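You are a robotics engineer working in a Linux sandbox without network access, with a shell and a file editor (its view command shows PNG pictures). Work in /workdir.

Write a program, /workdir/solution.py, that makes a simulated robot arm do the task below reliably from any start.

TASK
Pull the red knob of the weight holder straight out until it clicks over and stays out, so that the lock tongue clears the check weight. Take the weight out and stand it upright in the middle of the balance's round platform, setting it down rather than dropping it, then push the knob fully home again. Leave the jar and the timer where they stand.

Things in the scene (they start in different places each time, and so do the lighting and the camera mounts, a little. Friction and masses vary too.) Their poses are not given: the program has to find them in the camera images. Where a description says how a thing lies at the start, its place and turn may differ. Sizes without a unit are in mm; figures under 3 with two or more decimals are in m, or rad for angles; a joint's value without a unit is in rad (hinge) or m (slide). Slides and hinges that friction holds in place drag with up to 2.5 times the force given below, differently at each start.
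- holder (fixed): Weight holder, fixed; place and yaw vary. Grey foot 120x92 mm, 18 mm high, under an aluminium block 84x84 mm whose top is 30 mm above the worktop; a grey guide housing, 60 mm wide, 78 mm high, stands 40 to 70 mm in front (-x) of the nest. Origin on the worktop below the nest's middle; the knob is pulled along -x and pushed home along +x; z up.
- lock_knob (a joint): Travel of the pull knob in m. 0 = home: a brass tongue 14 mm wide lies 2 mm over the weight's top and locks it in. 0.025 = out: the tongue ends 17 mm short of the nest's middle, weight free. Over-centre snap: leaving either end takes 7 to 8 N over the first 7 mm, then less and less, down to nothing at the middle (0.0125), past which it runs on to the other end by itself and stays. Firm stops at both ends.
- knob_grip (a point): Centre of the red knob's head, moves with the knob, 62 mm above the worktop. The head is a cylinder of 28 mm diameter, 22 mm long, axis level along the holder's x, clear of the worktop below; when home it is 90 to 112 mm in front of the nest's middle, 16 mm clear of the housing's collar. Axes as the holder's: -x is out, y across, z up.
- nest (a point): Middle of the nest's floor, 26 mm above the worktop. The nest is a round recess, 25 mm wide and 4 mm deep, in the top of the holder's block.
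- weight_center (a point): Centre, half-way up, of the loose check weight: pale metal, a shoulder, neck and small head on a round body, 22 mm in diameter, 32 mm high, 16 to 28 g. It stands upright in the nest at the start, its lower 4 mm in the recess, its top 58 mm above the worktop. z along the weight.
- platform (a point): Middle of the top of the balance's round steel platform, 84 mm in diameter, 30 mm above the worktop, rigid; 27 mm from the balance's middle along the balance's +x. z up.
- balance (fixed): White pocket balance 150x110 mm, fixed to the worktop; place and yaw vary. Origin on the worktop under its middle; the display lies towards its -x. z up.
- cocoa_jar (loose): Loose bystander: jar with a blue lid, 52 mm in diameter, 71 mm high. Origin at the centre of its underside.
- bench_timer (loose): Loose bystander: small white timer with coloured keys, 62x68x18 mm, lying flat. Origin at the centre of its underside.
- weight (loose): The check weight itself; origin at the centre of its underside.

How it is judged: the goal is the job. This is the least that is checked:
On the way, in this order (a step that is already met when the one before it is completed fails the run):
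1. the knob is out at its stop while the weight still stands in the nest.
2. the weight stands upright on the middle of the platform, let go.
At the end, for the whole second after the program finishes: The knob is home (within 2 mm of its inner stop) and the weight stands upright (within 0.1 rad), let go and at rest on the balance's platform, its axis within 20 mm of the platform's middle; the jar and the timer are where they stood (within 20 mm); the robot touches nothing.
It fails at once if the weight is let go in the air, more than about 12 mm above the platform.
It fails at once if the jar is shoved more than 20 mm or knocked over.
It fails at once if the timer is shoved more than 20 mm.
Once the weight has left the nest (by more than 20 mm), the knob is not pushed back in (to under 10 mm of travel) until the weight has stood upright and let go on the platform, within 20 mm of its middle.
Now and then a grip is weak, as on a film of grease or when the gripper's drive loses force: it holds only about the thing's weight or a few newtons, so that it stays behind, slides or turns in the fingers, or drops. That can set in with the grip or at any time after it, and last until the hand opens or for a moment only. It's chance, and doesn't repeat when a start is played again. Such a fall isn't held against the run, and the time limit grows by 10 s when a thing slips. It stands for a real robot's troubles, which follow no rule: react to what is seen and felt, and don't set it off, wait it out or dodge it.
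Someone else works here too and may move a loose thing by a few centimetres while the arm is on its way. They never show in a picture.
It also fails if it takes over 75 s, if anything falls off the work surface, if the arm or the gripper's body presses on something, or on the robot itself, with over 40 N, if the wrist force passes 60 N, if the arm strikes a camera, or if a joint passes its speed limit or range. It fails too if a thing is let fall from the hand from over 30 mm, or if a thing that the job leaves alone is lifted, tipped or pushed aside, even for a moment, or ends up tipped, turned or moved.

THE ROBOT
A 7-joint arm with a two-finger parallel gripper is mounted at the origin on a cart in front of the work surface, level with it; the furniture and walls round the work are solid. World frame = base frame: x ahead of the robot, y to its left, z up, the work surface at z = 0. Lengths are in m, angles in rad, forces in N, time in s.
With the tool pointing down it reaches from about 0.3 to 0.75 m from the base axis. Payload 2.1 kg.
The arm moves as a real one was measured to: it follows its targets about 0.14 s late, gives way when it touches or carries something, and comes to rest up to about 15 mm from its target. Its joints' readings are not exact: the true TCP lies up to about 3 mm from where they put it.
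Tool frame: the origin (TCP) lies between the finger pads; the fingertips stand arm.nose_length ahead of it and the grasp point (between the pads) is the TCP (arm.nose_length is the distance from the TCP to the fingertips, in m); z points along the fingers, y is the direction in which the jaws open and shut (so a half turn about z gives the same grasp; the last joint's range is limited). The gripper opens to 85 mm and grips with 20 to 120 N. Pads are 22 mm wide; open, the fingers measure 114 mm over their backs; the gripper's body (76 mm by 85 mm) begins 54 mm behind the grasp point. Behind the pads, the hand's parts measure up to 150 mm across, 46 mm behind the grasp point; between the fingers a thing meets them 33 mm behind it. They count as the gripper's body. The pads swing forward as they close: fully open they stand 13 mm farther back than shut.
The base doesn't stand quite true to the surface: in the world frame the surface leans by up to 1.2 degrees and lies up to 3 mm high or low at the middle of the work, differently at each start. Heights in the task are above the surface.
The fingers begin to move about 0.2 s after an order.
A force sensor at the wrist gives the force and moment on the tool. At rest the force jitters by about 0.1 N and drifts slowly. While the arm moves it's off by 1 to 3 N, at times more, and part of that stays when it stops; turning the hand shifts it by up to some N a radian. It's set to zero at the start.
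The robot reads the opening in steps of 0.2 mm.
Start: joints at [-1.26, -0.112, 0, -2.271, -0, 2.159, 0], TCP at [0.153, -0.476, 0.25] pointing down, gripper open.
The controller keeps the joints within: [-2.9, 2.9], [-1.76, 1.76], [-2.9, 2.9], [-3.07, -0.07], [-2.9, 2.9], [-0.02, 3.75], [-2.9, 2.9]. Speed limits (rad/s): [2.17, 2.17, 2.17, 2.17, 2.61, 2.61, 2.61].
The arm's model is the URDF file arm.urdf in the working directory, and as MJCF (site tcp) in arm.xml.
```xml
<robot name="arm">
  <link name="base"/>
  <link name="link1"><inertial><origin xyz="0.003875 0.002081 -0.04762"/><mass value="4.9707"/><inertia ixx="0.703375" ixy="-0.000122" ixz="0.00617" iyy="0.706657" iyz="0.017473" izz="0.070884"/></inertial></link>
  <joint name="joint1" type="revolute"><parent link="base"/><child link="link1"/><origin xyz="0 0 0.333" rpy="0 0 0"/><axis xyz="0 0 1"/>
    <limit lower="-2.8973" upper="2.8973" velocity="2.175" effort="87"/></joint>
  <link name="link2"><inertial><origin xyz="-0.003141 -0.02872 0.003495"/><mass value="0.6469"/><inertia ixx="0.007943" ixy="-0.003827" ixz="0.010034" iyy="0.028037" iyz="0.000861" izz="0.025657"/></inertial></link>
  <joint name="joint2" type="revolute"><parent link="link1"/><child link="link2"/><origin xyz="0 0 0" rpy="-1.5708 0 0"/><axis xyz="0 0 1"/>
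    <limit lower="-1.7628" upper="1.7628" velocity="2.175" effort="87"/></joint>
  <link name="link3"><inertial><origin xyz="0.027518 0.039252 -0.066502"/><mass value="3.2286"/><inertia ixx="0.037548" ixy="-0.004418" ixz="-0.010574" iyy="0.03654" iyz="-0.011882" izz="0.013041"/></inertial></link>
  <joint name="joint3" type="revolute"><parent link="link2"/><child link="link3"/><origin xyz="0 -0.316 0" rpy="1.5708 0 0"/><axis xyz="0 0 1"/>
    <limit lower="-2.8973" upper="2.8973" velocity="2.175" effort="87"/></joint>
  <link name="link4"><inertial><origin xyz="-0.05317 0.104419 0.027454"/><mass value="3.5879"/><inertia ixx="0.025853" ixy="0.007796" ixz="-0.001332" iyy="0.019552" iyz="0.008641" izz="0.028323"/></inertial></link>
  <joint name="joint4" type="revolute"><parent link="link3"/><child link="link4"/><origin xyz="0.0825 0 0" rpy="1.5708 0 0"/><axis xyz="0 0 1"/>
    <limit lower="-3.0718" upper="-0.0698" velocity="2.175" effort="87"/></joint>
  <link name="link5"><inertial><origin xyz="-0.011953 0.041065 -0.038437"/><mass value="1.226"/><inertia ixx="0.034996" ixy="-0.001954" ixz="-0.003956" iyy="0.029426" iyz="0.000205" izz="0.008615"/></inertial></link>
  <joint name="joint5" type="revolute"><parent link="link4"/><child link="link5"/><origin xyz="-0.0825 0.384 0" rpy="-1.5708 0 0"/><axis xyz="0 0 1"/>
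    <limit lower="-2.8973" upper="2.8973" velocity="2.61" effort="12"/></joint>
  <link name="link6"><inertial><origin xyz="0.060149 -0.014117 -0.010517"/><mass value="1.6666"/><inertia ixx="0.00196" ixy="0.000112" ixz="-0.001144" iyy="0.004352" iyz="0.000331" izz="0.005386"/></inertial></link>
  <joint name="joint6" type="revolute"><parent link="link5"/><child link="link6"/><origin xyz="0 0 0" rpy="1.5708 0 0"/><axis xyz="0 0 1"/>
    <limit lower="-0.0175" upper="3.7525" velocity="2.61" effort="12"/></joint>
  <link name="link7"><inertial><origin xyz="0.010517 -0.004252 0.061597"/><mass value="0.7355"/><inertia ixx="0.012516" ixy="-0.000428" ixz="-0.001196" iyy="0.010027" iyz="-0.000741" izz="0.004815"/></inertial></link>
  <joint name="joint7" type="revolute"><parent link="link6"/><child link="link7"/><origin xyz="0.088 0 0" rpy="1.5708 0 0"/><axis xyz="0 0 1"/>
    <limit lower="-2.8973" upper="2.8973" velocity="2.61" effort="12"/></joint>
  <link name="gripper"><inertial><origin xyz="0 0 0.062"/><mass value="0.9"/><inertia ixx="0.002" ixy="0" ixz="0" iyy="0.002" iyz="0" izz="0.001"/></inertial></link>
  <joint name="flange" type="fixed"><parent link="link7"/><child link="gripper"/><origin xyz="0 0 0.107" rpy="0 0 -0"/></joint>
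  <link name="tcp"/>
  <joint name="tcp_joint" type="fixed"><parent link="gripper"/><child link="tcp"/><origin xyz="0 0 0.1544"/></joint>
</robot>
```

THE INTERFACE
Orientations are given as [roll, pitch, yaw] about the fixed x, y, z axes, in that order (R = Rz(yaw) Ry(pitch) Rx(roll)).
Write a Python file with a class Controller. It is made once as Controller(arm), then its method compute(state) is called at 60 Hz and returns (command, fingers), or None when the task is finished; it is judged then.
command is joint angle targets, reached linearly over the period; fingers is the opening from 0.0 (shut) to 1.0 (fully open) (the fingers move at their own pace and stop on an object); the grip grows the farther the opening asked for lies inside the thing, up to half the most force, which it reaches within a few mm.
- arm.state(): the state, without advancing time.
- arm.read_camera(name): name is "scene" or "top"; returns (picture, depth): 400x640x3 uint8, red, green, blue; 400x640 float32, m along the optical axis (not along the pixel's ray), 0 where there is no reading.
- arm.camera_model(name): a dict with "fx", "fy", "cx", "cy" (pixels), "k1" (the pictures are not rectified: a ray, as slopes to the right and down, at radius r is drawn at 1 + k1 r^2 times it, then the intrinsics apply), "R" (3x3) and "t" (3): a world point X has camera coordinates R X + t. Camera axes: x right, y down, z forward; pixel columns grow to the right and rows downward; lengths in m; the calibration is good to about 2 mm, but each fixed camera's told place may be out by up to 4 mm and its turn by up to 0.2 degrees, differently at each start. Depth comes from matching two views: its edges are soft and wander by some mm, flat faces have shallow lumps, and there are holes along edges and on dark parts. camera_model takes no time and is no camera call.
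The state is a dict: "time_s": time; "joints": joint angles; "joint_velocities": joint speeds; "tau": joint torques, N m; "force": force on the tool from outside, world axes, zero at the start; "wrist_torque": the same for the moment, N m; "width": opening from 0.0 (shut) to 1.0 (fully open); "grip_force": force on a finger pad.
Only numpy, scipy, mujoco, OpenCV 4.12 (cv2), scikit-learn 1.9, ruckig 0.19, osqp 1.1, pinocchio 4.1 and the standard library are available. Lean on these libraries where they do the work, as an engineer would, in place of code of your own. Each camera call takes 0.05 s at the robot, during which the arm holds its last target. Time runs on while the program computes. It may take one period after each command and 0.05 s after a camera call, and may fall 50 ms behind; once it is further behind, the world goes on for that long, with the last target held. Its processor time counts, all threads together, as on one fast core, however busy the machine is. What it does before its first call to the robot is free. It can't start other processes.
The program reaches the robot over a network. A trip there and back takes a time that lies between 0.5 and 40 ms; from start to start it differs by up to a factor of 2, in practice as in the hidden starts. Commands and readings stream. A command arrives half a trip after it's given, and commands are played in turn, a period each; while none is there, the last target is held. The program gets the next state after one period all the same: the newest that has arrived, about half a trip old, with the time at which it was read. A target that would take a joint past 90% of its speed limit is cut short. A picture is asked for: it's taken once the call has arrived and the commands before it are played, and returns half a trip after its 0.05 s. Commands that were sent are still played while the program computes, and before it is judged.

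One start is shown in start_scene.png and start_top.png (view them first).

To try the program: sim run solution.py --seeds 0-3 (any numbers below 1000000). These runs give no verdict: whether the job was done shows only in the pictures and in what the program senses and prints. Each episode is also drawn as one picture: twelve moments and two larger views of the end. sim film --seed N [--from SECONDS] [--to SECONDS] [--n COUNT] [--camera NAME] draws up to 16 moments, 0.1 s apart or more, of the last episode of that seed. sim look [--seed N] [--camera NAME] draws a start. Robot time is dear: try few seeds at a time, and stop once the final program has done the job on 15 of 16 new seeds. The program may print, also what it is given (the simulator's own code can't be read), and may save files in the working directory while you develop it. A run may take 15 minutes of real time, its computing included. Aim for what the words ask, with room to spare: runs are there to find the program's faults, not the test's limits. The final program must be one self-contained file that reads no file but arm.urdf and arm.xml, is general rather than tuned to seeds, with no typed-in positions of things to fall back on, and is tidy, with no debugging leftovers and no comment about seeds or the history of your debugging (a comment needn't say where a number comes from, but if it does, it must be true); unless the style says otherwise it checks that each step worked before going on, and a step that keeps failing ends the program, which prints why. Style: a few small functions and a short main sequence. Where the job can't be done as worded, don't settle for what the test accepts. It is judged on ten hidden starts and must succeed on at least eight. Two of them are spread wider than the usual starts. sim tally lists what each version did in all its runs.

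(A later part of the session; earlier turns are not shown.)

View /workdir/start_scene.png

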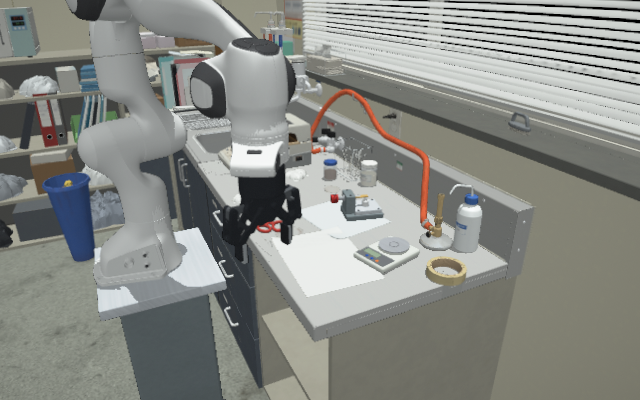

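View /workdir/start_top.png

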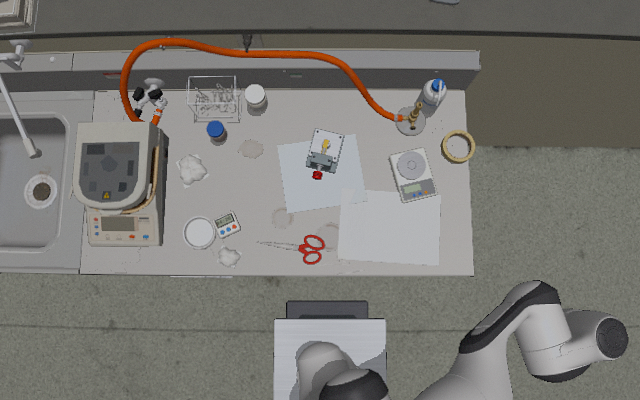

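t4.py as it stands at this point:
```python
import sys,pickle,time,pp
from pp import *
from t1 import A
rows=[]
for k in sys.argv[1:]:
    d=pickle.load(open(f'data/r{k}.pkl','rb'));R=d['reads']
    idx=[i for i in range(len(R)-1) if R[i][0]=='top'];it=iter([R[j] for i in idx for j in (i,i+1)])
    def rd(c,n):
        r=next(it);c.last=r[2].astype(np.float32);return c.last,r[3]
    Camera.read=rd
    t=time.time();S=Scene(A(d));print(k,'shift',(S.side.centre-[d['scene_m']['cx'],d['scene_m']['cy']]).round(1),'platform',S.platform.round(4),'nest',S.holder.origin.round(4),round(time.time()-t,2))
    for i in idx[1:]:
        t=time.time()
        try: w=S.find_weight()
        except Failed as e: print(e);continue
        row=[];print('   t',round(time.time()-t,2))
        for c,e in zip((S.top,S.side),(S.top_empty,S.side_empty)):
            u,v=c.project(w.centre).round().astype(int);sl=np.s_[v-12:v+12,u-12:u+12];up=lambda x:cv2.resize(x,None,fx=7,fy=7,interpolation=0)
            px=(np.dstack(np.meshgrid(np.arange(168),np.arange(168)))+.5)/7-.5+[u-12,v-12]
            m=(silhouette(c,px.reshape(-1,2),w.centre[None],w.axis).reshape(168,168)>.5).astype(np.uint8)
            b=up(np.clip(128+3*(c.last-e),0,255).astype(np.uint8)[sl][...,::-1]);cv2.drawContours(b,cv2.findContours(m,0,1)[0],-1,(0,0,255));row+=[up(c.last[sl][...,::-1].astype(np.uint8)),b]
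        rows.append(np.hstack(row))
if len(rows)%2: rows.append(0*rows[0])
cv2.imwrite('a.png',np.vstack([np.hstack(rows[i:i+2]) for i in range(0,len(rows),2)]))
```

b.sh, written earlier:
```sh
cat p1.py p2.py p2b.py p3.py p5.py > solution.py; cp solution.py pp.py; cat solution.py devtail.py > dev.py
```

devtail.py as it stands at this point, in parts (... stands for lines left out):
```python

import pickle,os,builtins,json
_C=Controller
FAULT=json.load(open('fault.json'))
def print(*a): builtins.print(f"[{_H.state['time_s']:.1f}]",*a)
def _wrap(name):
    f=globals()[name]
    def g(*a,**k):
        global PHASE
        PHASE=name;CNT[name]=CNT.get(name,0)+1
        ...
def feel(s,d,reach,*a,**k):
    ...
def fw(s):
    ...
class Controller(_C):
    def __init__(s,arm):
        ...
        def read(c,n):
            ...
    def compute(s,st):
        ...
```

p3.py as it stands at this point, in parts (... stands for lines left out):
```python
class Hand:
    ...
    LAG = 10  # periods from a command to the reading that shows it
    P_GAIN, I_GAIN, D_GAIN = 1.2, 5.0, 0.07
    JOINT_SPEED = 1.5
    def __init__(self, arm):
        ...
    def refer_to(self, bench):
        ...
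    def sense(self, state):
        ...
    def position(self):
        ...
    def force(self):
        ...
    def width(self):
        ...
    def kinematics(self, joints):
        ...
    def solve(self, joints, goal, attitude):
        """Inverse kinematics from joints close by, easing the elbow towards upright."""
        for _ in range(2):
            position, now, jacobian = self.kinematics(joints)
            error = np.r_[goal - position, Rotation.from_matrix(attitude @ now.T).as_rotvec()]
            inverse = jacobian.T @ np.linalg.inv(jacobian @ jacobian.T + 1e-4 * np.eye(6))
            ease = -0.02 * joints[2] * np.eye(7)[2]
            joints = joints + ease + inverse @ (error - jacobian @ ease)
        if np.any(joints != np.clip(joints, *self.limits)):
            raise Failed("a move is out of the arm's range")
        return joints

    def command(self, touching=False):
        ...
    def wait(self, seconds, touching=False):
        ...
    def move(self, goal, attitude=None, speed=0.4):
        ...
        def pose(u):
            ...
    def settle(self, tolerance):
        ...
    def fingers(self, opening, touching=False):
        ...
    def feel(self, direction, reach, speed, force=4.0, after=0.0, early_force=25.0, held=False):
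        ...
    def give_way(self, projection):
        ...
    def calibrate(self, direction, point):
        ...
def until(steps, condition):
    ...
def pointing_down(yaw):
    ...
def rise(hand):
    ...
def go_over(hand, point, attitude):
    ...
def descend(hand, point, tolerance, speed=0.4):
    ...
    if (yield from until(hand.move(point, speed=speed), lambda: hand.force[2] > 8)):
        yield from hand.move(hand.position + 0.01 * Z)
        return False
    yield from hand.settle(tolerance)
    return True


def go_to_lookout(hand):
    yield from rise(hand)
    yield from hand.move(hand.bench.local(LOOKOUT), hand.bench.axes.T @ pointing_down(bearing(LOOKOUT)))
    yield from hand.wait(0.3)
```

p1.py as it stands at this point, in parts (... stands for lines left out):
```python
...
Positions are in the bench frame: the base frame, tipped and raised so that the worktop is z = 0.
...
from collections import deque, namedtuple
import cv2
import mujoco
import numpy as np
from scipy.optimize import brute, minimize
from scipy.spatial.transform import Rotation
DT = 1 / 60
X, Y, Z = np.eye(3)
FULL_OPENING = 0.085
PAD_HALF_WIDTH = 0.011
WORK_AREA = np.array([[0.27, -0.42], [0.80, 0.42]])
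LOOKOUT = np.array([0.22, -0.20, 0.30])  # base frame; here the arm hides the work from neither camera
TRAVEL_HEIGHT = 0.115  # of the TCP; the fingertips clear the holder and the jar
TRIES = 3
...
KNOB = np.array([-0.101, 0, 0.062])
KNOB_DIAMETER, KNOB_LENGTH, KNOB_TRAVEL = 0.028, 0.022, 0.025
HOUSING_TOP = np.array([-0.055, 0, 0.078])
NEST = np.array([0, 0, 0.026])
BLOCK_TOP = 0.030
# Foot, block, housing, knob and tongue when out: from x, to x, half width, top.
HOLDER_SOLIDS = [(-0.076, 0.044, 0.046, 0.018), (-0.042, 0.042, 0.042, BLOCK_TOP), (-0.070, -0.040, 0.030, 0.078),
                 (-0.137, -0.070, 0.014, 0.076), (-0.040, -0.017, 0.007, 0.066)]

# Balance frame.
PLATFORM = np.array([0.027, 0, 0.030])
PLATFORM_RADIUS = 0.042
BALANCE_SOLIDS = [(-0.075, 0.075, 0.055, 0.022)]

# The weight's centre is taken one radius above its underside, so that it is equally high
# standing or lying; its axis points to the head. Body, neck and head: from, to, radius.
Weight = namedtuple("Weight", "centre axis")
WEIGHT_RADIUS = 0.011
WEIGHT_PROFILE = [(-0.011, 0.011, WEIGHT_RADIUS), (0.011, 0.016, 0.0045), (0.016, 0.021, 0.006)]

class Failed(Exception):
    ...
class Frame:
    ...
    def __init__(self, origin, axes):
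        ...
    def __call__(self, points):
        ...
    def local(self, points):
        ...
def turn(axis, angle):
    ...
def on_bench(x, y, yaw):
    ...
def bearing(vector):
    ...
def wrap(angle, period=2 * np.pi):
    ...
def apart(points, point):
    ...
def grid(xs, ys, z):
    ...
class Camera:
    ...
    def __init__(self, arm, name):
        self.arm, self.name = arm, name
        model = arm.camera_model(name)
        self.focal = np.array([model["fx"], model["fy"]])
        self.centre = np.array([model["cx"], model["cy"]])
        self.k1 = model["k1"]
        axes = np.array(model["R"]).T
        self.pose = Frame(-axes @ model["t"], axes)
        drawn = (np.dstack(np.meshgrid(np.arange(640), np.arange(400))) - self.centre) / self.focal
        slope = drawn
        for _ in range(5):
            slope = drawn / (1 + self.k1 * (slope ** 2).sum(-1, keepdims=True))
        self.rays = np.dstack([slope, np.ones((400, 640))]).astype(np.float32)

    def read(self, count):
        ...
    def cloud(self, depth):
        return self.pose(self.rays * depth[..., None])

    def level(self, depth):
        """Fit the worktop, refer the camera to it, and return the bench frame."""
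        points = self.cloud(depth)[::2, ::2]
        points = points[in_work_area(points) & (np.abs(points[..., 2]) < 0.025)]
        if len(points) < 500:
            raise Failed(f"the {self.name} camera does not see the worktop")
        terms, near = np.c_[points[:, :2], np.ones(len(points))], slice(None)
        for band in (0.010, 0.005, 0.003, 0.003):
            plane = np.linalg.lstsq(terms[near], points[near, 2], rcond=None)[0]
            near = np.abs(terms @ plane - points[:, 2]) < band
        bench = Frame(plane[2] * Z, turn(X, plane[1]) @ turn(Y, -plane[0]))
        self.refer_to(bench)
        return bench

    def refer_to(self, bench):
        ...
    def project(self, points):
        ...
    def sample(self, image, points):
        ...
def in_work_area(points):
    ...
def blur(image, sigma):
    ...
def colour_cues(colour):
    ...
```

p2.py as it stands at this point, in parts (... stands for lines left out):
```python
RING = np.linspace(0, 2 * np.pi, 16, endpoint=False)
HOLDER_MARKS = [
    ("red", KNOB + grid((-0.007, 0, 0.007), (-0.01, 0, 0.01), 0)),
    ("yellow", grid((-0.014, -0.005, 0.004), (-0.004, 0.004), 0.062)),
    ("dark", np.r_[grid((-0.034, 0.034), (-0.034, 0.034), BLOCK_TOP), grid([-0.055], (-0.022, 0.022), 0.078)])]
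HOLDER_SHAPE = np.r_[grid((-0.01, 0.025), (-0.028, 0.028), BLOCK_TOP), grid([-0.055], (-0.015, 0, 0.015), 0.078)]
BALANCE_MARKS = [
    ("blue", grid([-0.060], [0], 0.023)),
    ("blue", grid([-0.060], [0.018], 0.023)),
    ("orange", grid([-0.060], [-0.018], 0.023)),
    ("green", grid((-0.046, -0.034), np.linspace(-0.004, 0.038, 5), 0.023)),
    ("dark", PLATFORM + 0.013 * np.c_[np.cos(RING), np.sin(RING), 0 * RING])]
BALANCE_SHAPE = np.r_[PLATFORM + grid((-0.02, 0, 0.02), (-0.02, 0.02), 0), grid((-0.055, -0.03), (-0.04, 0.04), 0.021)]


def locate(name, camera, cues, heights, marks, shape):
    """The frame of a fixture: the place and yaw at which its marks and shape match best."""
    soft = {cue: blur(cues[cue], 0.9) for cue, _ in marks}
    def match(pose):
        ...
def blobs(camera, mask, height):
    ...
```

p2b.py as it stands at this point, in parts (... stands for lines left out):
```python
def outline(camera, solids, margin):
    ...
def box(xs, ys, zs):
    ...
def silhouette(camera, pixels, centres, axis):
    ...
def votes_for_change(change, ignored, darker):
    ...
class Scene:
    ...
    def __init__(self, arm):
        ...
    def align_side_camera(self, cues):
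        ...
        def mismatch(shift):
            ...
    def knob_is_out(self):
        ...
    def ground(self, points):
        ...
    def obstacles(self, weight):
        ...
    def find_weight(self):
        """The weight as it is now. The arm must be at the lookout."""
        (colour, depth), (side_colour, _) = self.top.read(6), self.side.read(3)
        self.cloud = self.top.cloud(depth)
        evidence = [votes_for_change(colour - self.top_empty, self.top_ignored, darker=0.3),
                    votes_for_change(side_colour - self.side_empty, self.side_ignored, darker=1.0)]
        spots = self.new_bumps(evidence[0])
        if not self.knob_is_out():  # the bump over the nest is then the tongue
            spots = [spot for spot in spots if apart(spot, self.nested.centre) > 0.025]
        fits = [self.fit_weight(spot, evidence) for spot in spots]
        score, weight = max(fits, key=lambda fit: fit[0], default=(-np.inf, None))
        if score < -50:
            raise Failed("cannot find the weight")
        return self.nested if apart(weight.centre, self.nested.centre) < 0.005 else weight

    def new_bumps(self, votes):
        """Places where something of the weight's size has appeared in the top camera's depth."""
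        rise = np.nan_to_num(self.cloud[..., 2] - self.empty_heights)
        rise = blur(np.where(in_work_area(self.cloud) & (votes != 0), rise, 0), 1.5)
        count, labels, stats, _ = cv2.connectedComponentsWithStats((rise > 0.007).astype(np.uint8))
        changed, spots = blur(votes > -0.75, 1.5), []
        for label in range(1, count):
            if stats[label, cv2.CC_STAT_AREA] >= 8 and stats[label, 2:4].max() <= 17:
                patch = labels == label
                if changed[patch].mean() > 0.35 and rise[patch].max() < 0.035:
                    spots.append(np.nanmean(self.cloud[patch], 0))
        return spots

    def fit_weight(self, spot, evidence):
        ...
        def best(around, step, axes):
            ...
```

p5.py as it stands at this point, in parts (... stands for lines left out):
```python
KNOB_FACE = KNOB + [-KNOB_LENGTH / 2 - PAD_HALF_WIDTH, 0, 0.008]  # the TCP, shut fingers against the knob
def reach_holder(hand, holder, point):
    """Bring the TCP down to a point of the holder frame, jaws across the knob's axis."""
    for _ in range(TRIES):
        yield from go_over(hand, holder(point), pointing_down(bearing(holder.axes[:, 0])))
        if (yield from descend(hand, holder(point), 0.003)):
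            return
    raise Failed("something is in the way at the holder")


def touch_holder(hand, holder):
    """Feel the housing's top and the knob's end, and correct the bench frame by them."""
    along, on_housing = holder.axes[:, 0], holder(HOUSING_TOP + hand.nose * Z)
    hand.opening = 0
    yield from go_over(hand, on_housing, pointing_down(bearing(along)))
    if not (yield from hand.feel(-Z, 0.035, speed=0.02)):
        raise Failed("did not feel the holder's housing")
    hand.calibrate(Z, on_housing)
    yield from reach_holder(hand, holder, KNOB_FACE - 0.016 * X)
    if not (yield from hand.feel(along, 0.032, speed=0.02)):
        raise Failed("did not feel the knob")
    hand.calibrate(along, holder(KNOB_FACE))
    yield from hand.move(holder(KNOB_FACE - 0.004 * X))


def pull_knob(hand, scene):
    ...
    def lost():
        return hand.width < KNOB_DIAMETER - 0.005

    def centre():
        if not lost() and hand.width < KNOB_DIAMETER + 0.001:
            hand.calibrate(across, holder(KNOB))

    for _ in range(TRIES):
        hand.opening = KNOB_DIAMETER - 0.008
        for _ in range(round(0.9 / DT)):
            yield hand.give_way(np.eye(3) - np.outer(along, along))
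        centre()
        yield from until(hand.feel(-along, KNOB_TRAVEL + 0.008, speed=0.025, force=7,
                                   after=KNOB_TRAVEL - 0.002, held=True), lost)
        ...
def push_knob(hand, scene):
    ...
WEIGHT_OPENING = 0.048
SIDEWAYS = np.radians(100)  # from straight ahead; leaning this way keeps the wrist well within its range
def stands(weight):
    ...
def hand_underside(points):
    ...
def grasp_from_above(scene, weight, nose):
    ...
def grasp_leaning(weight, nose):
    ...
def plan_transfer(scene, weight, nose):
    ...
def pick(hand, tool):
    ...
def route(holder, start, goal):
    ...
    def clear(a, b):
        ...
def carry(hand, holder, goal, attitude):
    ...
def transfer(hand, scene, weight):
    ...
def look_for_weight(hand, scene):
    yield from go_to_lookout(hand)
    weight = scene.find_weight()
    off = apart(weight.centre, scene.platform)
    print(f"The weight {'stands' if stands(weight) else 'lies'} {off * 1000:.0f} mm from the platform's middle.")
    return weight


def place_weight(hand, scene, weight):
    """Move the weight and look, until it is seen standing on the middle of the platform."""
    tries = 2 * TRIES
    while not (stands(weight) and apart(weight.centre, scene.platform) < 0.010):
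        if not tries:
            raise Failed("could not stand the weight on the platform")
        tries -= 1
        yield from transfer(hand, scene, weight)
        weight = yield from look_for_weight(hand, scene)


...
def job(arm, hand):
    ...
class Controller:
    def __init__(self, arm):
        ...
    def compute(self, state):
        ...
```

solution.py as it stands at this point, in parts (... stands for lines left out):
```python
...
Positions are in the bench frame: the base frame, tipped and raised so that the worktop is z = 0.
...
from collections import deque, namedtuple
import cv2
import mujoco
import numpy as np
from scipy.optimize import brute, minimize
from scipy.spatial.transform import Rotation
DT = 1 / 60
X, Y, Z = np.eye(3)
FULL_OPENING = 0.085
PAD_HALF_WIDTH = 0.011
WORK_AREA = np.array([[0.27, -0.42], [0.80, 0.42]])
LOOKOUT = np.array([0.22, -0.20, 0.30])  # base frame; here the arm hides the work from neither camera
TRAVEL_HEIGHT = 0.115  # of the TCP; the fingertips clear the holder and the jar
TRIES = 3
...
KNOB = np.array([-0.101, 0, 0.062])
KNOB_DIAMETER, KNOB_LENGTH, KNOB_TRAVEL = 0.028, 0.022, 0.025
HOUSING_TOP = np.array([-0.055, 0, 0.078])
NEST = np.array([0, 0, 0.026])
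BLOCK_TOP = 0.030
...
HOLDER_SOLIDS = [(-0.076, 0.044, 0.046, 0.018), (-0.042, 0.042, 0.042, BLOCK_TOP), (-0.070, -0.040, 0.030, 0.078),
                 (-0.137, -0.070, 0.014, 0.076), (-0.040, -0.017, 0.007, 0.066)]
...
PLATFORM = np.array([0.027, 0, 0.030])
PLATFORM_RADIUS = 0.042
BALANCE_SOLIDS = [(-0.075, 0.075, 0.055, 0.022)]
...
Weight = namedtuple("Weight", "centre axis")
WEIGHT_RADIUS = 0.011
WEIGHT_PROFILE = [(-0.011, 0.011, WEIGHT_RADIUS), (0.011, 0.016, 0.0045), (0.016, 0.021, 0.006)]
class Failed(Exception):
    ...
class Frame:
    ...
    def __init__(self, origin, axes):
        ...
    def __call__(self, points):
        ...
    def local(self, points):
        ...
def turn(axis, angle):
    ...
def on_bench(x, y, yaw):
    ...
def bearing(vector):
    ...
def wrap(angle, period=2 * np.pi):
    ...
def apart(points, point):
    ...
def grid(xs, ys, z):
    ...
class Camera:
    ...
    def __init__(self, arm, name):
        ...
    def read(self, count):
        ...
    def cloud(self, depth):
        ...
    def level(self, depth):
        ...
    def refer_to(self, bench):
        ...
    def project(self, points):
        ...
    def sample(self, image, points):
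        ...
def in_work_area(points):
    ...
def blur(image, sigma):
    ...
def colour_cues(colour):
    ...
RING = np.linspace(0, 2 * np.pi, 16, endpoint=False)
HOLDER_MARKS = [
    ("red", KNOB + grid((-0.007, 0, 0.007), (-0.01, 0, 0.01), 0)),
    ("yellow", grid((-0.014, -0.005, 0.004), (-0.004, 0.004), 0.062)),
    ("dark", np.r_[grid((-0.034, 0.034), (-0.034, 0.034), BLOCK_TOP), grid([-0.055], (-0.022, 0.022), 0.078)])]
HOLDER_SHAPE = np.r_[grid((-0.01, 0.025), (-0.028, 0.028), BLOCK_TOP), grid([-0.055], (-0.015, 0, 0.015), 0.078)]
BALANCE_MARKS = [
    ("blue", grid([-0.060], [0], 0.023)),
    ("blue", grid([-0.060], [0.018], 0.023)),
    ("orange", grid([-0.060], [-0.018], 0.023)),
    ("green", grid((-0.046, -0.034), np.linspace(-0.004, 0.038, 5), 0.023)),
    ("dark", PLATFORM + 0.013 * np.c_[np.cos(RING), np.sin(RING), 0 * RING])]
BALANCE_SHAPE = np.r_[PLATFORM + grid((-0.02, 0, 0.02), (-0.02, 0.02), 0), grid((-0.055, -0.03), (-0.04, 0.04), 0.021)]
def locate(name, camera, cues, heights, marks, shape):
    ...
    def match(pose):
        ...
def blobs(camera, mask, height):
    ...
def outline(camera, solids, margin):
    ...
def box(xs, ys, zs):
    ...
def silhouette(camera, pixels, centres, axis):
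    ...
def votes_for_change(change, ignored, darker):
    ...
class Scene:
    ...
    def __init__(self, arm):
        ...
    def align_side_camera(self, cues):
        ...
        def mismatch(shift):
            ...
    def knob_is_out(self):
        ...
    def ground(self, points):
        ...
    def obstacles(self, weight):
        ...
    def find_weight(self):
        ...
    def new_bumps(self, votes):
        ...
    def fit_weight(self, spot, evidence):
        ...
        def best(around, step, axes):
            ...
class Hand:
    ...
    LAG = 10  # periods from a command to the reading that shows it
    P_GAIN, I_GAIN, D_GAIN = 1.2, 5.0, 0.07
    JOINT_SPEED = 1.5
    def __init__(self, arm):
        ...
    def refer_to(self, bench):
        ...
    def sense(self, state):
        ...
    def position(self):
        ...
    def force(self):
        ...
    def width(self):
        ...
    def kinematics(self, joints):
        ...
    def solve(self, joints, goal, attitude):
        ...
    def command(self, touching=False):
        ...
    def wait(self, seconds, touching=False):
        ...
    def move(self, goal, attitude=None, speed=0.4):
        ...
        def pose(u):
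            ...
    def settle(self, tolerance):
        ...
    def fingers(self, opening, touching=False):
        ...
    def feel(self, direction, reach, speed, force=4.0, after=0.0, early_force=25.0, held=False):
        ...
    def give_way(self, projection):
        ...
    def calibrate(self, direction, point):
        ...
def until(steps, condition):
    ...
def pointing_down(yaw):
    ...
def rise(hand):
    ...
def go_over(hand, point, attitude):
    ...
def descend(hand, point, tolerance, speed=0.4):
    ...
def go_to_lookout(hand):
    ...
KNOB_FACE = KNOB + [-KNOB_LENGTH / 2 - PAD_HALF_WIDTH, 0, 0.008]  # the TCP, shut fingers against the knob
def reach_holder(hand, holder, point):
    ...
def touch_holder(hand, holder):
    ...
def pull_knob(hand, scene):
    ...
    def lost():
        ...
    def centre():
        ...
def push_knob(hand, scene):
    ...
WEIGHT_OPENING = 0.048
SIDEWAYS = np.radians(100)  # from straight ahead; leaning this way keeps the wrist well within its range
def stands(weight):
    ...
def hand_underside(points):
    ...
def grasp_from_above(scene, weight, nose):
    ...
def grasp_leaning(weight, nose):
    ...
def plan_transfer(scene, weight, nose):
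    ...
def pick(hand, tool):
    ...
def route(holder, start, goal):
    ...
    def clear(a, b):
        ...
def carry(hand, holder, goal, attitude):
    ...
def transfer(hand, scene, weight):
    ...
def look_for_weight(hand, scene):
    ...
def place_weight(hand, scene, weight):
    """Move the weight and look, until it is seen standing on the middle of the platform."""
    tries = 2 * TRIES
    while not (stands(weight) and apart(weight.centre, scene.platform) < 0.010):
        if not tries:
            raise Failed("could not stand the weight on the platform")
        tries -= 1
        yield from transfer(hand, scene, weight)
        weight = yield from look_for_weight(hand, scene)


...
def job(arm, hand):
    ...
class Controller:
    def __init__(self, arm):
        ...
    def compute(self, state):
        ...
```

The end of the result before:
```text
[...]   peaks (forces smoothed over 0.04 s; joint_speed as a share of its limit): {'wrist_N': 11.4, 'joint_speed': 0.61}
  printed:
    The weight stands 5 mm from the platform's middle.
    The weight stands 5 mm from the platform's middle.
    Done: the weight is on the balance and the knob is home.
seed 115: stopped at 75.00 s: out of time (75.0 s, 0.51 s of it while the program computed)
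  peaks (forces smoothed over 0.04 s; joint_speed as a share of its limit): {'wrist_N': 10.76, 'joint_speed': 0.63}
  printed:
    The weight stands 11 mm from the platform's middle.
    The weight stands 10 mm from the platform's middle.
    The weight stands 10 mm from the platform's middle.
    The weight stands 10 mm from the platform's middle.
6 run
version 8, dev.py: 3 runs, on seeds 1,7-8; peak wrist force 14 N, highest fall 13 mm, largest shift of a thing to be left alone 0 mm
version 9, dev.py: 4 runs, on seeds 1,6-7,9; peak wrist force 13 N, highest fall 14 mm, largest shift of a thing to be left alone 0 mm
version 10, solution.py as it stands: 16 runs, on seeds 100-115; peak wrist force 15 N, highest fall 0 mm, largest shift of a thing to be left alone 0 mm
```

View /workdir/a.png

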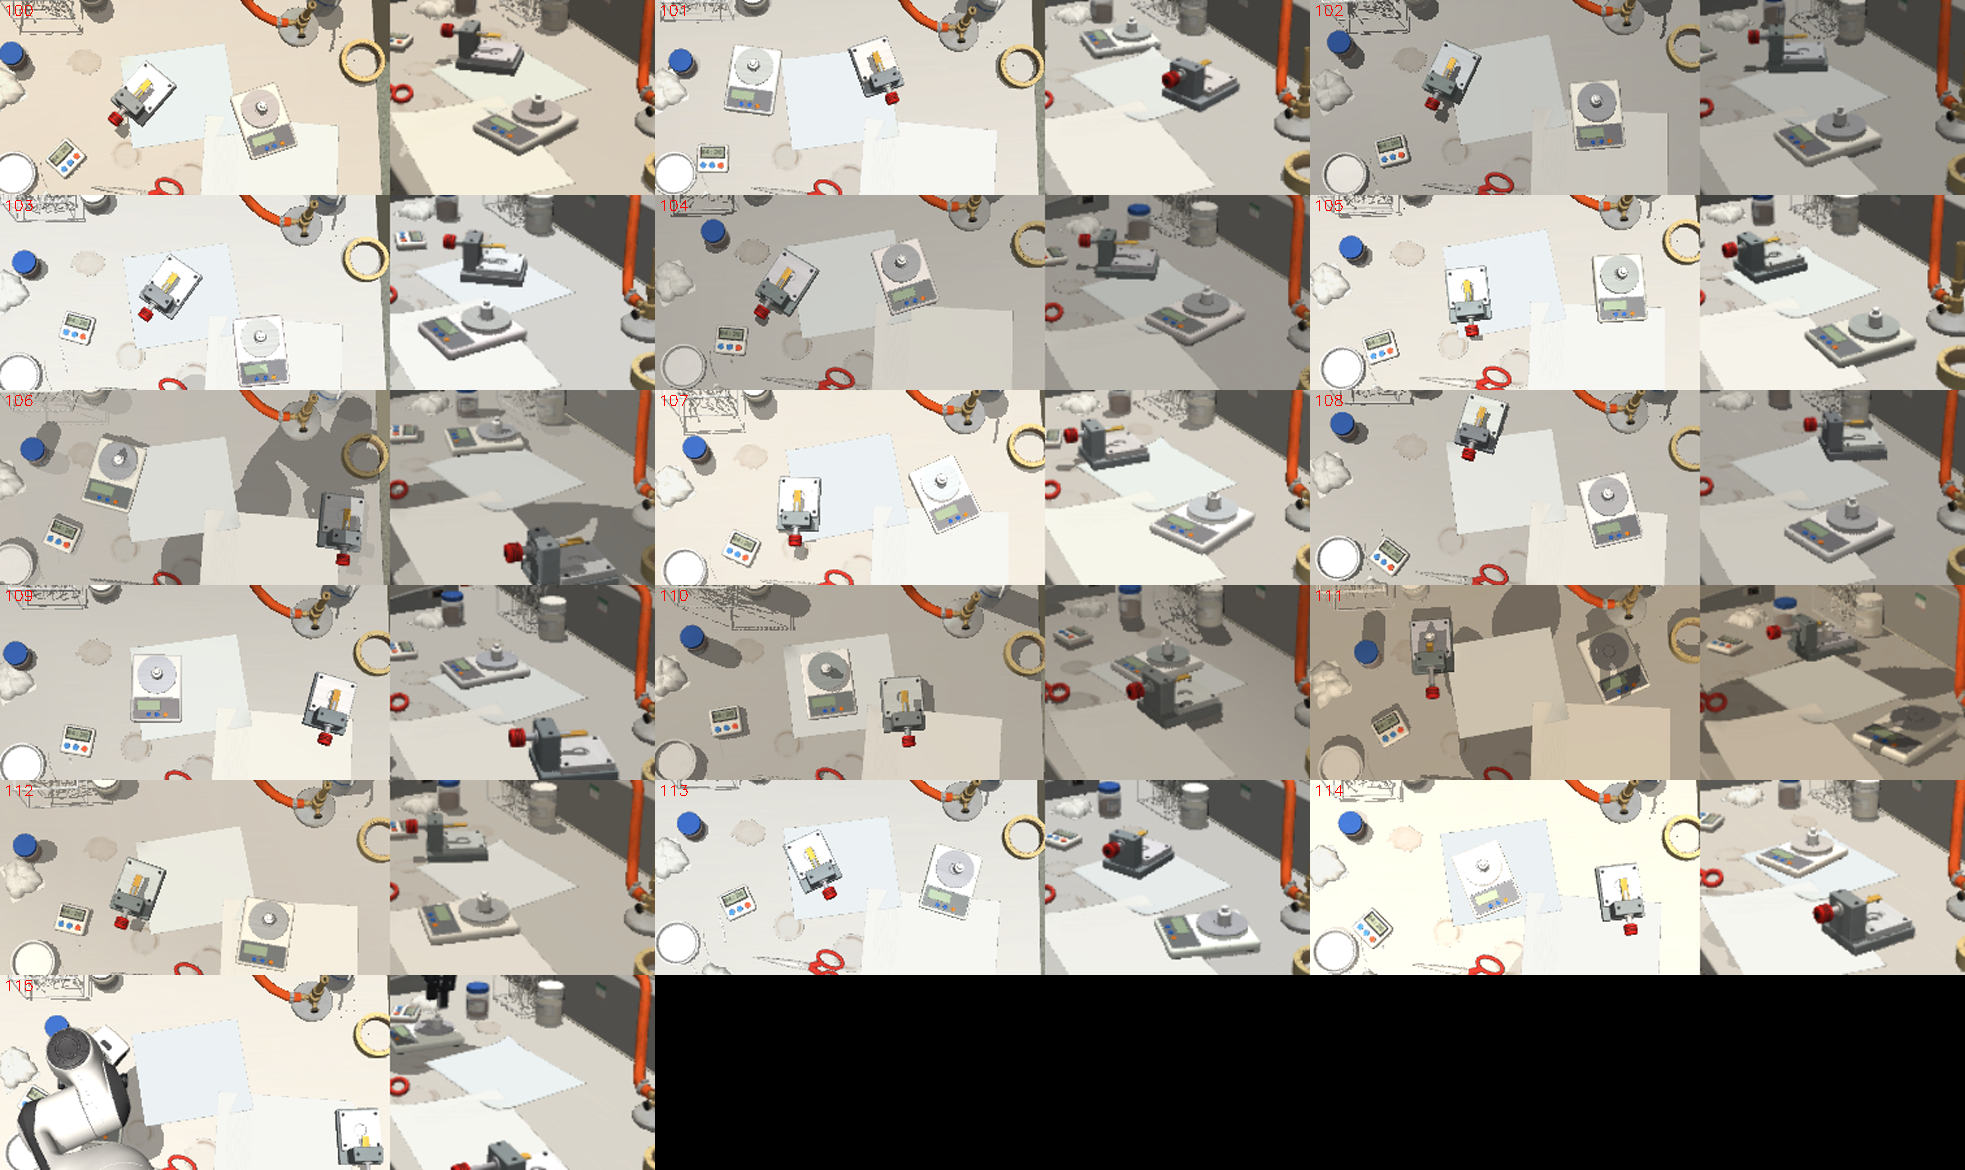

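```bash
cd /workdir; echo '{}' > fault.json; sed -i 's/^def print(\*a):/def print(*a):/' devtail.py; cat >> devtail.py <<'E'
_fg=Hand.fingers
def fg(s,o,touching=False):
    yield from _fg(s,o,touching)
    if o==0: print('    closed',round(s.width*1e3,1),round(s.state['grip_force'],1))
Hand.fingers=fg
E
sed 's/tries = 2 \* TRIES/tries = 2/' solution.py | cat - devtail.py > dev.py; sim run dev.py --seeds 111,115; sim film --seed 111 --from 15 --to 24 --n 4 >/dev/null
```

```text
seed 111: ran (39.6 s, 0.3 s of it while the program computed)
  peaks (forces smoothed over 0.04 s; joint_speed as a share of its limit): {'wrist_N': 10.22, 'joint_speed': 0.67}
  printed:
    [6.3]     feel True 16.3 [613.7 177.9  95.7] [-3.3 -1.1  5.3]
    [10.0]     feel True 18.4 [549.4 175.4  70.4] [-4.2 -0.2  2.7]
    [10.2]   end touch_holder  w=-0.0
    [14.3]     feel True 25.4 [542.3 174.5  65.3] [ 7.7 -0.2 -3.2]
    [15.5]   end pull_knob  w=48.0
    [19.2]     closed 18.6 60.4
    [19.2]   end pick True w=18.6
    [25.2]     feel True 12.2 [ 628.9 -201.7   59.2] [-1.   0.5  3.8]
    [25.7]   end transfer  w=48.0
    [28.6]     weight [ 629.2 -199.4   41. ] 0.0 platform [ 628.9 -201.7   30. ] holder [669. 181.   0.] 3.0 shift [ 2.9  3.7 -1.3]
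    [28.6] The weight stands 2 mm from the platform's middle.
    [34.0]     feel True 30.6 [546.4 174.5  69. ] [-5.4 -0.7  0.7]
    [37.7] Stopped: cannot find the weight.
    [37.7] log 65077
seed 115: ran (44.17 s, 0.36 s of it while the program computed)
  peaks (forces smoothed over 0.04 s; joint_speed as a share of its limit): {'wrist_N': 10.77, 'joint_speed': 0.63}
  printed:
    [6.2]     feel True 32.0 [ 383.6 -333.1   81.1] [-2.2  2.2 11.3]
    [9.9]     feel True 20.0 [ 320.3 -335.2   70.3] [-4.1  0.   2.3]
    [10.1]   end touch_holder  w=-0.0
    [13.7]     feel True 25.1 [ 313.1 -335.3   65.9] [ 9.   0.2 -9.3]
    [14.9]   end pull_knob  w=48.0
    [18.6]     closed 18.6 59.6
    [18.6]   end pick True w=18.6
    [26.4]     feel True 13.8 [513.2 221.1  57.1] [-1.2 -0.3  4.8]
    [26.9]   end transfer  w=48.0
    [30.1]     weight [511.4 210.8  41. ] 0.0 platform [513.  221.1  30. ] holder [ 439. -331.    0.] 2.0 shift [  4.7  -5.6 -15.9]
    [30.1] The weight stands 10 mm from the platform's middle.
    [35.6]     closed 19.0 59.2
    [35.6]   end pick True w=19.0
    [38.5]     feel True 20.4 [513.1 221.   50.5] [-2.2 -1.   6.4]
    [39.1]   end transfer  w=48.0
    [42.2]     weight [515.  211.1  41. ] 0.0 platform [513.  221.1  30. ] holder [ 439. -331.    0.] 2.0 shift [  4.7  -5.6 -15.9]
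    [42.2] The weight stands 10 mm from the platform's middle.
    [42.2] Stopped: could not stand the weight on the platform.
    [42.2] log 45442
seed 111 drawn, picture: /workdir/pics/film_47_111.png
seed 115 drawn, picture: /workdir/pics/film_47_115.png
2 run
```

```bash
cd /workdir; cat > v7.py <<'E'
import pickle,numpy as np,cv2,sys
R=pickle.load(open(f'data/r{sys.argv[1]}.pkl','rb'))['reads'];rows=[]
for i in range(2,len(R),2):
    sl=np.s_[90:230,220:460];s2=np.s_[160:300,260:500]
    e=cv2.applyColorMap(np.clip(np.nan_to_num(R[0][3]-R[i][3])/.04*200+40,0,255).astype(np.uint8),cv2.COLORMAP_TURBO);e[np.isnan(R[0][3]-R[i][3])]=0
    d=lambda c:np.clip(128+3*(R[i+c][2]-R[c][2]),0,255)[...,::-1]
    rows+=[np.hstack([R[i][2][sl][...,::-1],d(0)[sl]]),np.hstack([e[sl],d(1)[s2]])]
cv2.imwrite('b.png',cv2.resize(np.vstack(rows).astype(np.uint8),None,fx=3,fy=3,interpolation=0))
E
python3 v7.py 65077
```

View /workdir/b.png

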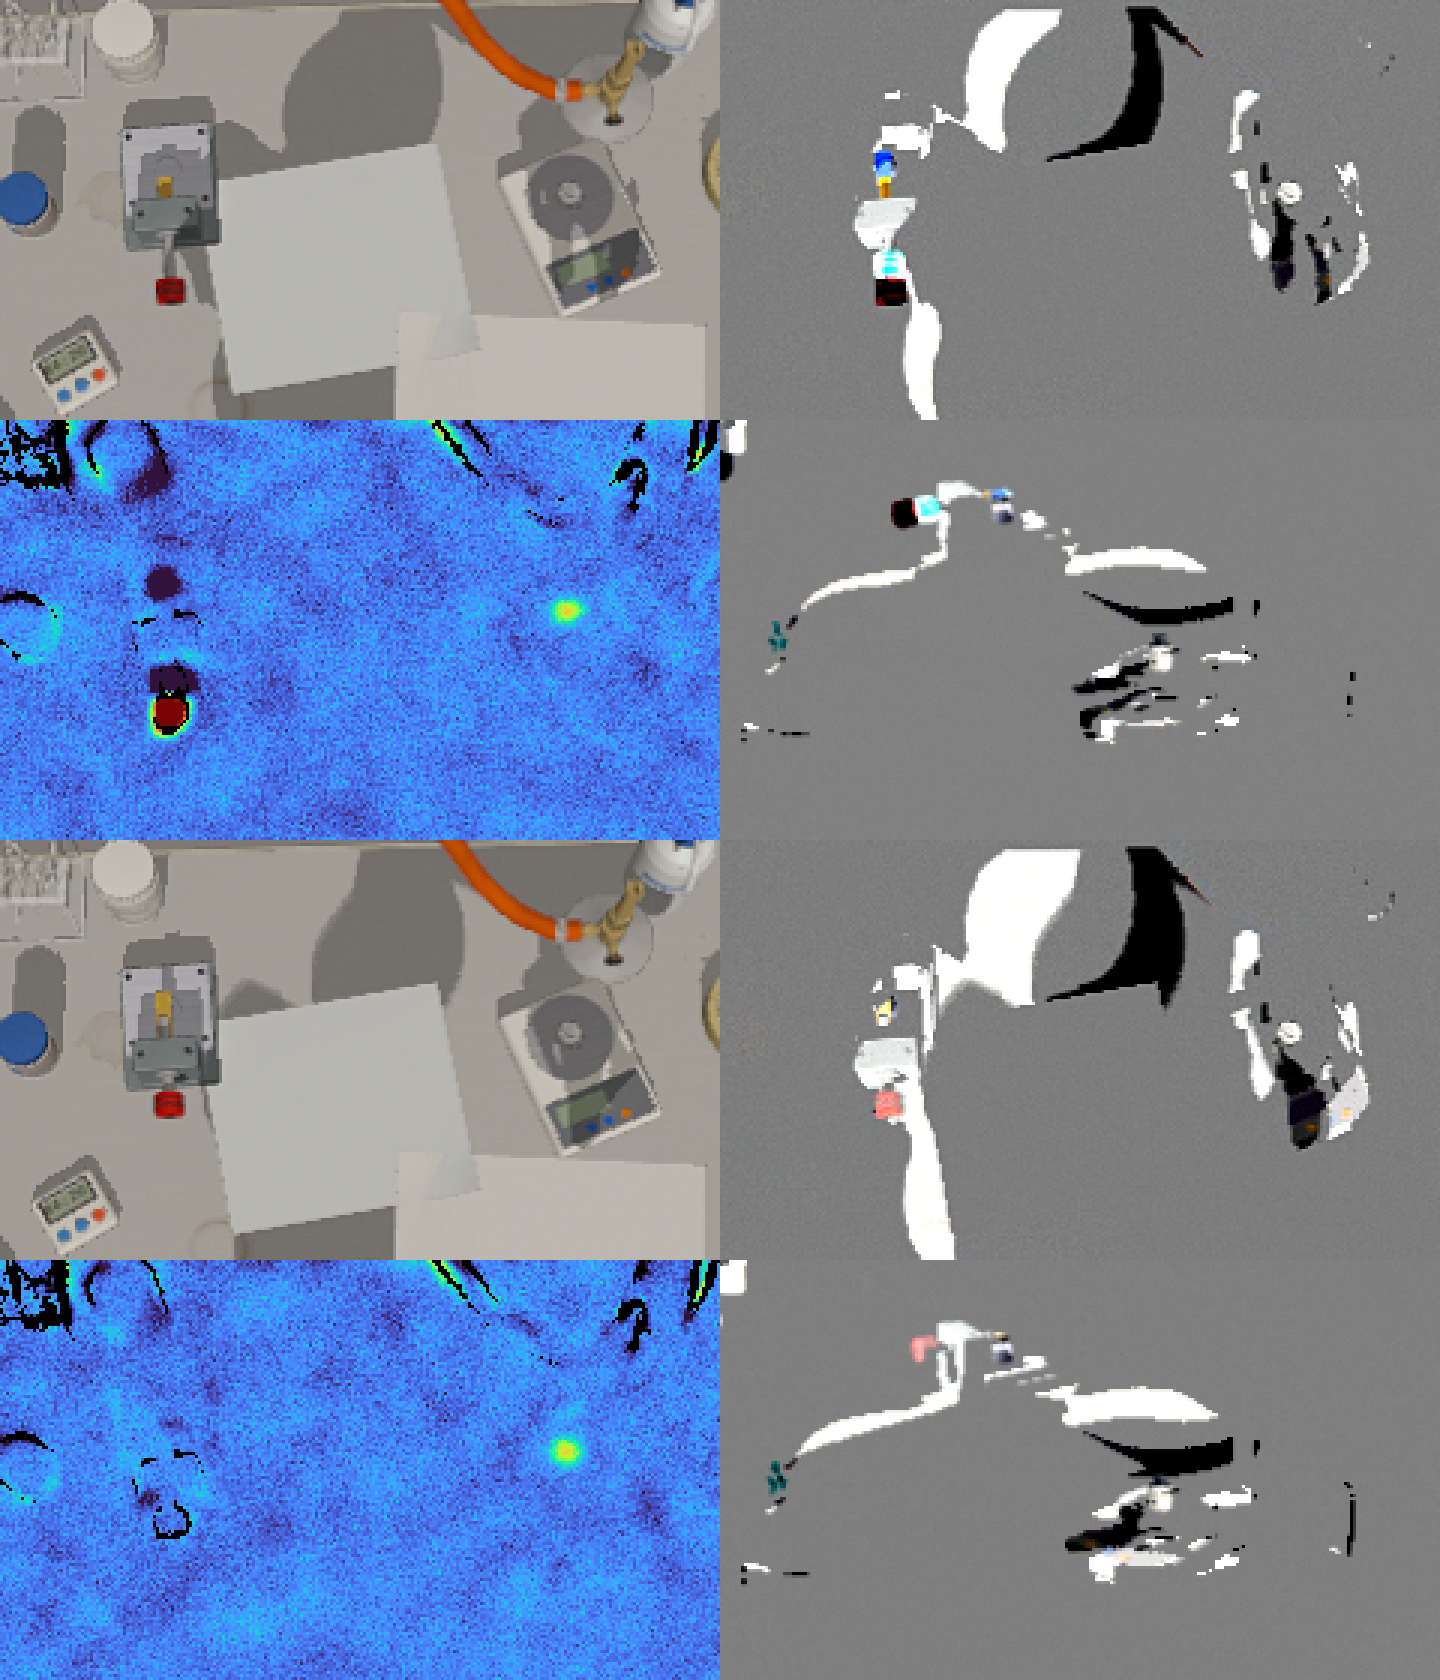

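```bash
cd /workdir; python3 - <<'E'
def sub(f,*pairs):
    s=open(f).read()
    for a,b in pairs:
        assert a in s,a
        s=s.replace(a,b)
    open(f,'w').write(s)
sub('p3.py',('"""Inverse kinematics from joints close by, easing the elbow towards upright."""','"""Inverse kinematics from joints close by. Joint 3 stays put, so a pose always has the same elbow."""'),
('''            inverse = jacobian.T @ np.linalg.inv(jacobian @ jacobian.T + 1e-4 * np.eye(6))
            ease = -0.02 * joints[2] * np.eye(7)[2]
            joints = joints + ease + inverse @ (error - jacobian @ ease)
''','''            jacobian[:, 2] = 0
            joints = joints + jacobian.T @ np.linalg.solve(jacobian @ jacobian.T + 1e-4 * np.eye(6), error)
'''),
('''def go_to_lookout(hand):
    yield from rise(hand)
''','''def go_to_lookout(hand):
    """Take up the same pose for every look, so that the arm's shadow lies the same too."""
    yield from rise(hand)
    hand.opening = FULL_OPENING
'''),("    yield from hand.wait(0.3)\n","    yield from hand.wait(0.5)\n"))
sub('p1.py',('''        """Fit the worktop, refer the camera to it, and return the bench frame."""
        points = self.cloud(depth)[::2, ::2]
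''','''        """Refer the camera to the worktop, and return the bench frame.

        The worktop's height at the middle of the work is known better than the depth's scale, and fixes it.
        """
        height = self.worktop(depth) @ np.r_[WORK_AREA.mean(0), 1]
        self.depth_scale *= self.pose.origin[2] / (self.pose.origin[2] - height)
        plane = self.worktop(depth)
        bench = Frame(plane[2] * Z, turn(X, plane[1]) @ turn(Y, -plane[0]))
        self.refer_to(bench)
        return bench

    def worktop(self, depth):
        """The worktop's plane, z = (a, b, c) . (x, y, 1)."""
        points = self.cloud(depth)[::2, ::2]
'''),('''        bench = Frame(plane[2] * Z, turn(X, plane[1]) @ turn(Y, -plane[0]))
        self.refer_to(bench)
        return bench

    def refer_to''','''        return plane

    def refer_to'''),("self.rays * depth[..., None]","self.rays * (self.depth_scale * depth[..., None])"),
('''        self.k1 = model["k1"]
''','''        self.k1 = model["k1"]
        self.depth_scale = 1.0
'''),("< 0.025)]","< 0.035)]"),("(0.010, 0.005, 0.003, 0.003)","(0.015, 0.008, 0.005, 0.003, 0.003)"),
("PLATFORM_RADIUS = 0.042\n","PLATFORM_RADIUS = 0.042\nRING_RADIUS = 0.013  # of the ring that marks the platform's middle\n"))
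sub('p2.py',("PLATFORM + 0.013 *","PLATFORM + RING_RADIUS *"))
sub('p2b.py',('''"""The weight as it is now. The arm must be at the lookout."""''','''"""The weight as it is now, or None. The arm must be at the lookout."""'''),
('''        if score < -50:
            raise Failed("cannot find the weight")
''','''        if weight is None or (score < -50 and not self.ground(weight.centre)):
            return None
'''),
('''                patch = labels == label
                if changed[patch].mean() > 0.35 and rise[patch].max() < 0.035:
                    spots.append(np.nanmean(self.cloud[patch], 0))
''','''                patch = labels == label
                spot = np.nanmean(self.cloud[patch], 0)
                in_nest = apart(spot, self.nested.centre) < 0.008  # pale on pale, its colour may not show there
                if rise[patch].max() < 0.035 and (in_nest or changed[patch].mean() > 0.35):
                    spots.append(spot)
'''))
sub('p5.py',('''    weight = scene.find_weight()
    off =''','''    for _ in range(TRIES):
        weight = scene.find_weight()
        if weight is not None:
            break
        yield from hand.wait(0.5)
    else:
        raise Failed("cannot find the weight")
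    off ='''),("scene.platform) < 0.010)","scene.platform) < RING_RADIUS)"),("    for _ in range(2):\n        yield from hand.fingers(0","    for _ in range(TRIES):\n        yield from hand.fingers(0"),
("hand.feel(-Z, 0.035, speed=0.02)","hand.feel(-Z, 0.036, speed=0.02)"))
E
sh b.sh; cat > t3.py <<'E'
from pp import *
class Arm:
    nose_length=.019
    def state(s): return dict(joints=np.array([-1.26,-.112,0,-2.271,0,2.159,0]),force=np.zeros(3),joint_velocities=np.zeros(7),width=1.)
def run(h,g):
    Q=[]
    for _ in g: h.state['joints']=h.plan[0];Q.append(h.plan[-1])
    return np.array(Q)
for p in ((.42,-.2),(.45,0),(.5,.22),(.6,0),(.7,0),(.68,.25),(.75,0)):
  for az in (85,100,115,-100):
    h=Hand(Arm());run(h,go_to_lookout(h));q0=h.plan[-1];P=np.r_[p,.055];a=bearing(P)
    A=turn(Z,a+np.radians(az-180))@turn(Y,-np.pi/4)@turn(X,np.pi);B=turn(Z,a-np.sign(az)*SIDEWAYS)@turn(Y,np.pi/4)@turn(X,np.pi)
    try:
        Q=run(h,h.move(P+.06*Z,A));Q1=run(h,h.move(P));Q2=run(h,h.move(P,B));Q3=run(h,go_to_lookout(h));print(p,az,Q1[-1].round(1),Q2[-1].round(1),[round(len(x)/60,1) for x in(Q,Q2,Q3)],(np.abs(np.diff(np.r_[Q,Q1,Q2,Q3],axis=0)).max()*60).round(2),abs(Q3[-1]-q0).max().round(4))
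    except Failed: print(p,az,'fail',h.plan[-1].round(1))
E
python3 t3.py;  python3 t4.py 45442 65077 42860 20418 50815 25317 | grep -v ' t '
```

```text
(0.42, -0.2) 85 [-0.1  0.4  0.  -2.3 -0.9  2.1  2.6] [-0.7  0.3  0.  -2.4  1.1  2.2  0.6] [3.8, 4.7, 2.7] 1.6 0.0
(0.42, -0.2) 100 [-0.1  0.3  0.  -2.4 -1.1  2.2  2.6] [-0.7  0.3  0.  -2.4  1.1  2.2  0.6] [3.8, 5.4, 2.7] 1.68 0.0
(0.42, -0.2) 115 [-0.2  0.3  0.  -2.5 -1.4  2.3  2.6] [-0.7  0.3  0.  -2.4  1.1  2.2  0.6] [4.0, 7.6, 2.7] 1.57 0.0
(0.42, -0.2) -100 [-0.7  0.3  0.  -2.4  1.1  2.2 -2.6] [-0.1  0.3  0.  -2.4 -1.1  2.2 -0.6] [3.7, 5.4, 2.7] 1.68 0.0
(0.45, 0) 85 [ 0.3  0.4  0.  -2.3 -0.9  2.1  2.6] [-0.3  0.3  0.  -2.4  1.1  2.2  0.5] [4.0, 4.8, 2.9] 1.61 0.0
(0.45, 0) 100 [ 0.3  0.3  0.  -2.4 -1.1  2.2  2.6] [-0.3  0.3  0.  -2.4  1.1  2.2  0.5] [3.9, 5.7, 2.9] 1.69 0.0
(0.45, 0) 115 [ 0.3  0.2  0.  -2.5 -1.4  2.3  2.6] [-0.3  0.3  0.  -2.4  1.1  2.2  0.5] [4.1, 8.2, 2.9] 1.57 0.0
(0.45, 0) -100 [-0.3  0.3  0.  -2.4  1.1  2.2 -2.6] [ 0.3  0.3  0.  -2.4 -1.1  2.2 -0.5] [3.7, 5.7, 2.9] 1.69 0.0
(0.5, 0.22) 85 [ 0.7  0.6  0.  -2.  -0.8  2.   2.5] [ 0.2  0.5  0.  -2.1  1.   2.2  0.7] [4.1, 3.9, 3.3] 1.55 0.0
(0.5, 0.22) 100 [ 0.7  0.5  0.  -2.1 -1.   2.2  2.5] [ 0.2  0.5  0.  -2.1  1.   2.2  0.7] [4.0, 4.3, 3.3] 1.62 0.0
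(0.5, 0.22) 115 [ 0.6  0.4  0.  -2.3 -1.3  2.3  2.5] [ 0.2  0.5  0.  -2.1  1.   2.2  0.7] [4.1, 5.5, 3.3] 1.55 0.0
(0.5, 0.22) -100 [ 0.2  0.5  0.  -2.1  1.   2.2 -2.5] [ 0.7  0.5  0.  -2.1 -1.   2.2 -0.7] [3.8, 4.3, 3.5] 1.62 0.0
(0.6, 0) 85 [ 0.3  0.7  0.  -1.8 -0.8  2.   2.4] [-0.2  0.6  0.  -1.9  1.   2.2  0.8] [3.8, 3.4, 3.2] 1.53 0.0
(0.6, 0) 100 [ 0.2  0.6  0.  -1.9 -1.   2.2  2.4] [-0.2  0.6  0.  -1.9  1.   2.2  0.8] [3.8, 3.8, 3.2] 1.59 0.0
(0.6, 0) 115 [ 0.2  0.5  0.  -2.1 -1.2  2.3  2.4] [-0.2  0.6  0.  -1.9  1.   2.2  0.8] [3.7, 4.6, 3.2] 1.56 0.0
(0.6, 0) -100 [-0.2  0.6  0.  -1.9  1.   2.2 -2.4] [ 0.2  0.6  0.  -1.9 -1.   2.2 -0.8] [3.6, 3.8, 3.2] 1.59 0.0
(0.7, 0) 85 [ 0.2  1.   0.  -1.3 -0.8  1.8  2.2] [-0.2  0.8  0.  -1.5  0.9  2.1  0.9] [3.6, 2.8, 3.4] 1.54 0.0
(0.7, 0) 100 [ 0.2  0.8  0.  -1.5 -0.9  2.1  2.2] [-0.2  0.8  0.  -1.5  0.9  2.1  0.9] [3.6, 2.9, 3.4] 1.55 0.0
(0.7, 0) 115 [ 0.2  0.7  0.  -1.7 -1.1  2.3  2.2] [-0.2  0.8  0.  -1.5  0.9  2.1  0.9] [3.5, 3.4, 3.4] 1.53 0.0
(0.7, 0) -100 [-0.2  0.8  0.  -1.5  0.9  2.1 -2.2] [ 0.2  0.8  0.  -1.5 -0.9  2.1 -0.9] [3.6, 2.9, 3.4] 1.55 0.0
(0.68, 0.25) 85 [ 0.6  1.1  0.  -1.1 -0.8  1.8  2.2] [ 0.1  0.9  0.  -1.4  0.9  2.   1. ] [3.9, 2.6, 3.6] 1.52 0.0
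(0.68, 0.25) 100 [ 0.6  0.9  0.  -1.4 -0.9  2.   2.1] [ 0.1  0.9  0.  -1.4  0.9  2.   1. ] [3.6, 2.8, 3.6] 1.55 0.0
(0.68, 0.25) 115 [ 0.5  0.8  0.  -1.6 -1.1  2.3  2.1] [ 0.1  0.9  0.  -1.4  0.9  2.   1. ] [3.6, 3.2, 3.6] 1.52 0.0
(0.68, 0.25) -100 [ 0.1  0.9  0.  -1.4  0.9  2.  -2.1] [ 0.6  0.9  0.  -1.4 -0.9  2.  -1. ] [3.7, 2.8, 3.6] 1.55 0.0
(0.75, 0) 85 [ 0.2  1.2  0.  -0.8 -0.7  1.7  2.1] [-0.2  1.   0.  -1.2  0.9  2.   1.1] [3.6, 2.5, 3.4] 1.52 0.0
(0.75, 0) 100 [ 0.2  1.   0.  -1.2 -0.9  2.   2.1] [-0.2  1.   0.  -1.2  0.9  2.   1.1] [3.4, 2.6, 3.4] 1.54 0.0
(0.75, 0) 115 [ 0.2  0.8  0.  -1.5 -1.1  2.2  2.1] [-0.2  1.   0.  -1.2  0.9  2.   1.1] [3.4, 3.0, 3.4] 1.52 0.0
(0.75, 0) -100 [-0.2  1.   0.  -1.2  0.9  2.  -2.1] [ 0.2  1.   0.  -1.2 -0.9  2.  -1.1] [3.6, 2.6, 3.4] 1.54 0.0
45442 shift [0.8 0.7] platform [0.5144 0.2226 0.03  ] nest [ 0.44   -0.3357  0.    ] 0.26
cannot see the knob
Traceback (most recent call last):
  File "/workdir/t4.py", line 14, in <module>
    try: w=S.find_weight()
           ~~~~~~~~~~~~~^^
  File "/workdir/pp.py", line 334, in find_weight
    (colour, depth), (side_colour, _) = self.top.read(6), self.side.read(3)
                                                          ~~~~~~~~~~~~~~^^^
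  File "/workdir/t4.py", line 9, in rd
    r=next(it);c.last=r[2].astype(np.float32);return c.last,r[3]
StopIteration
```

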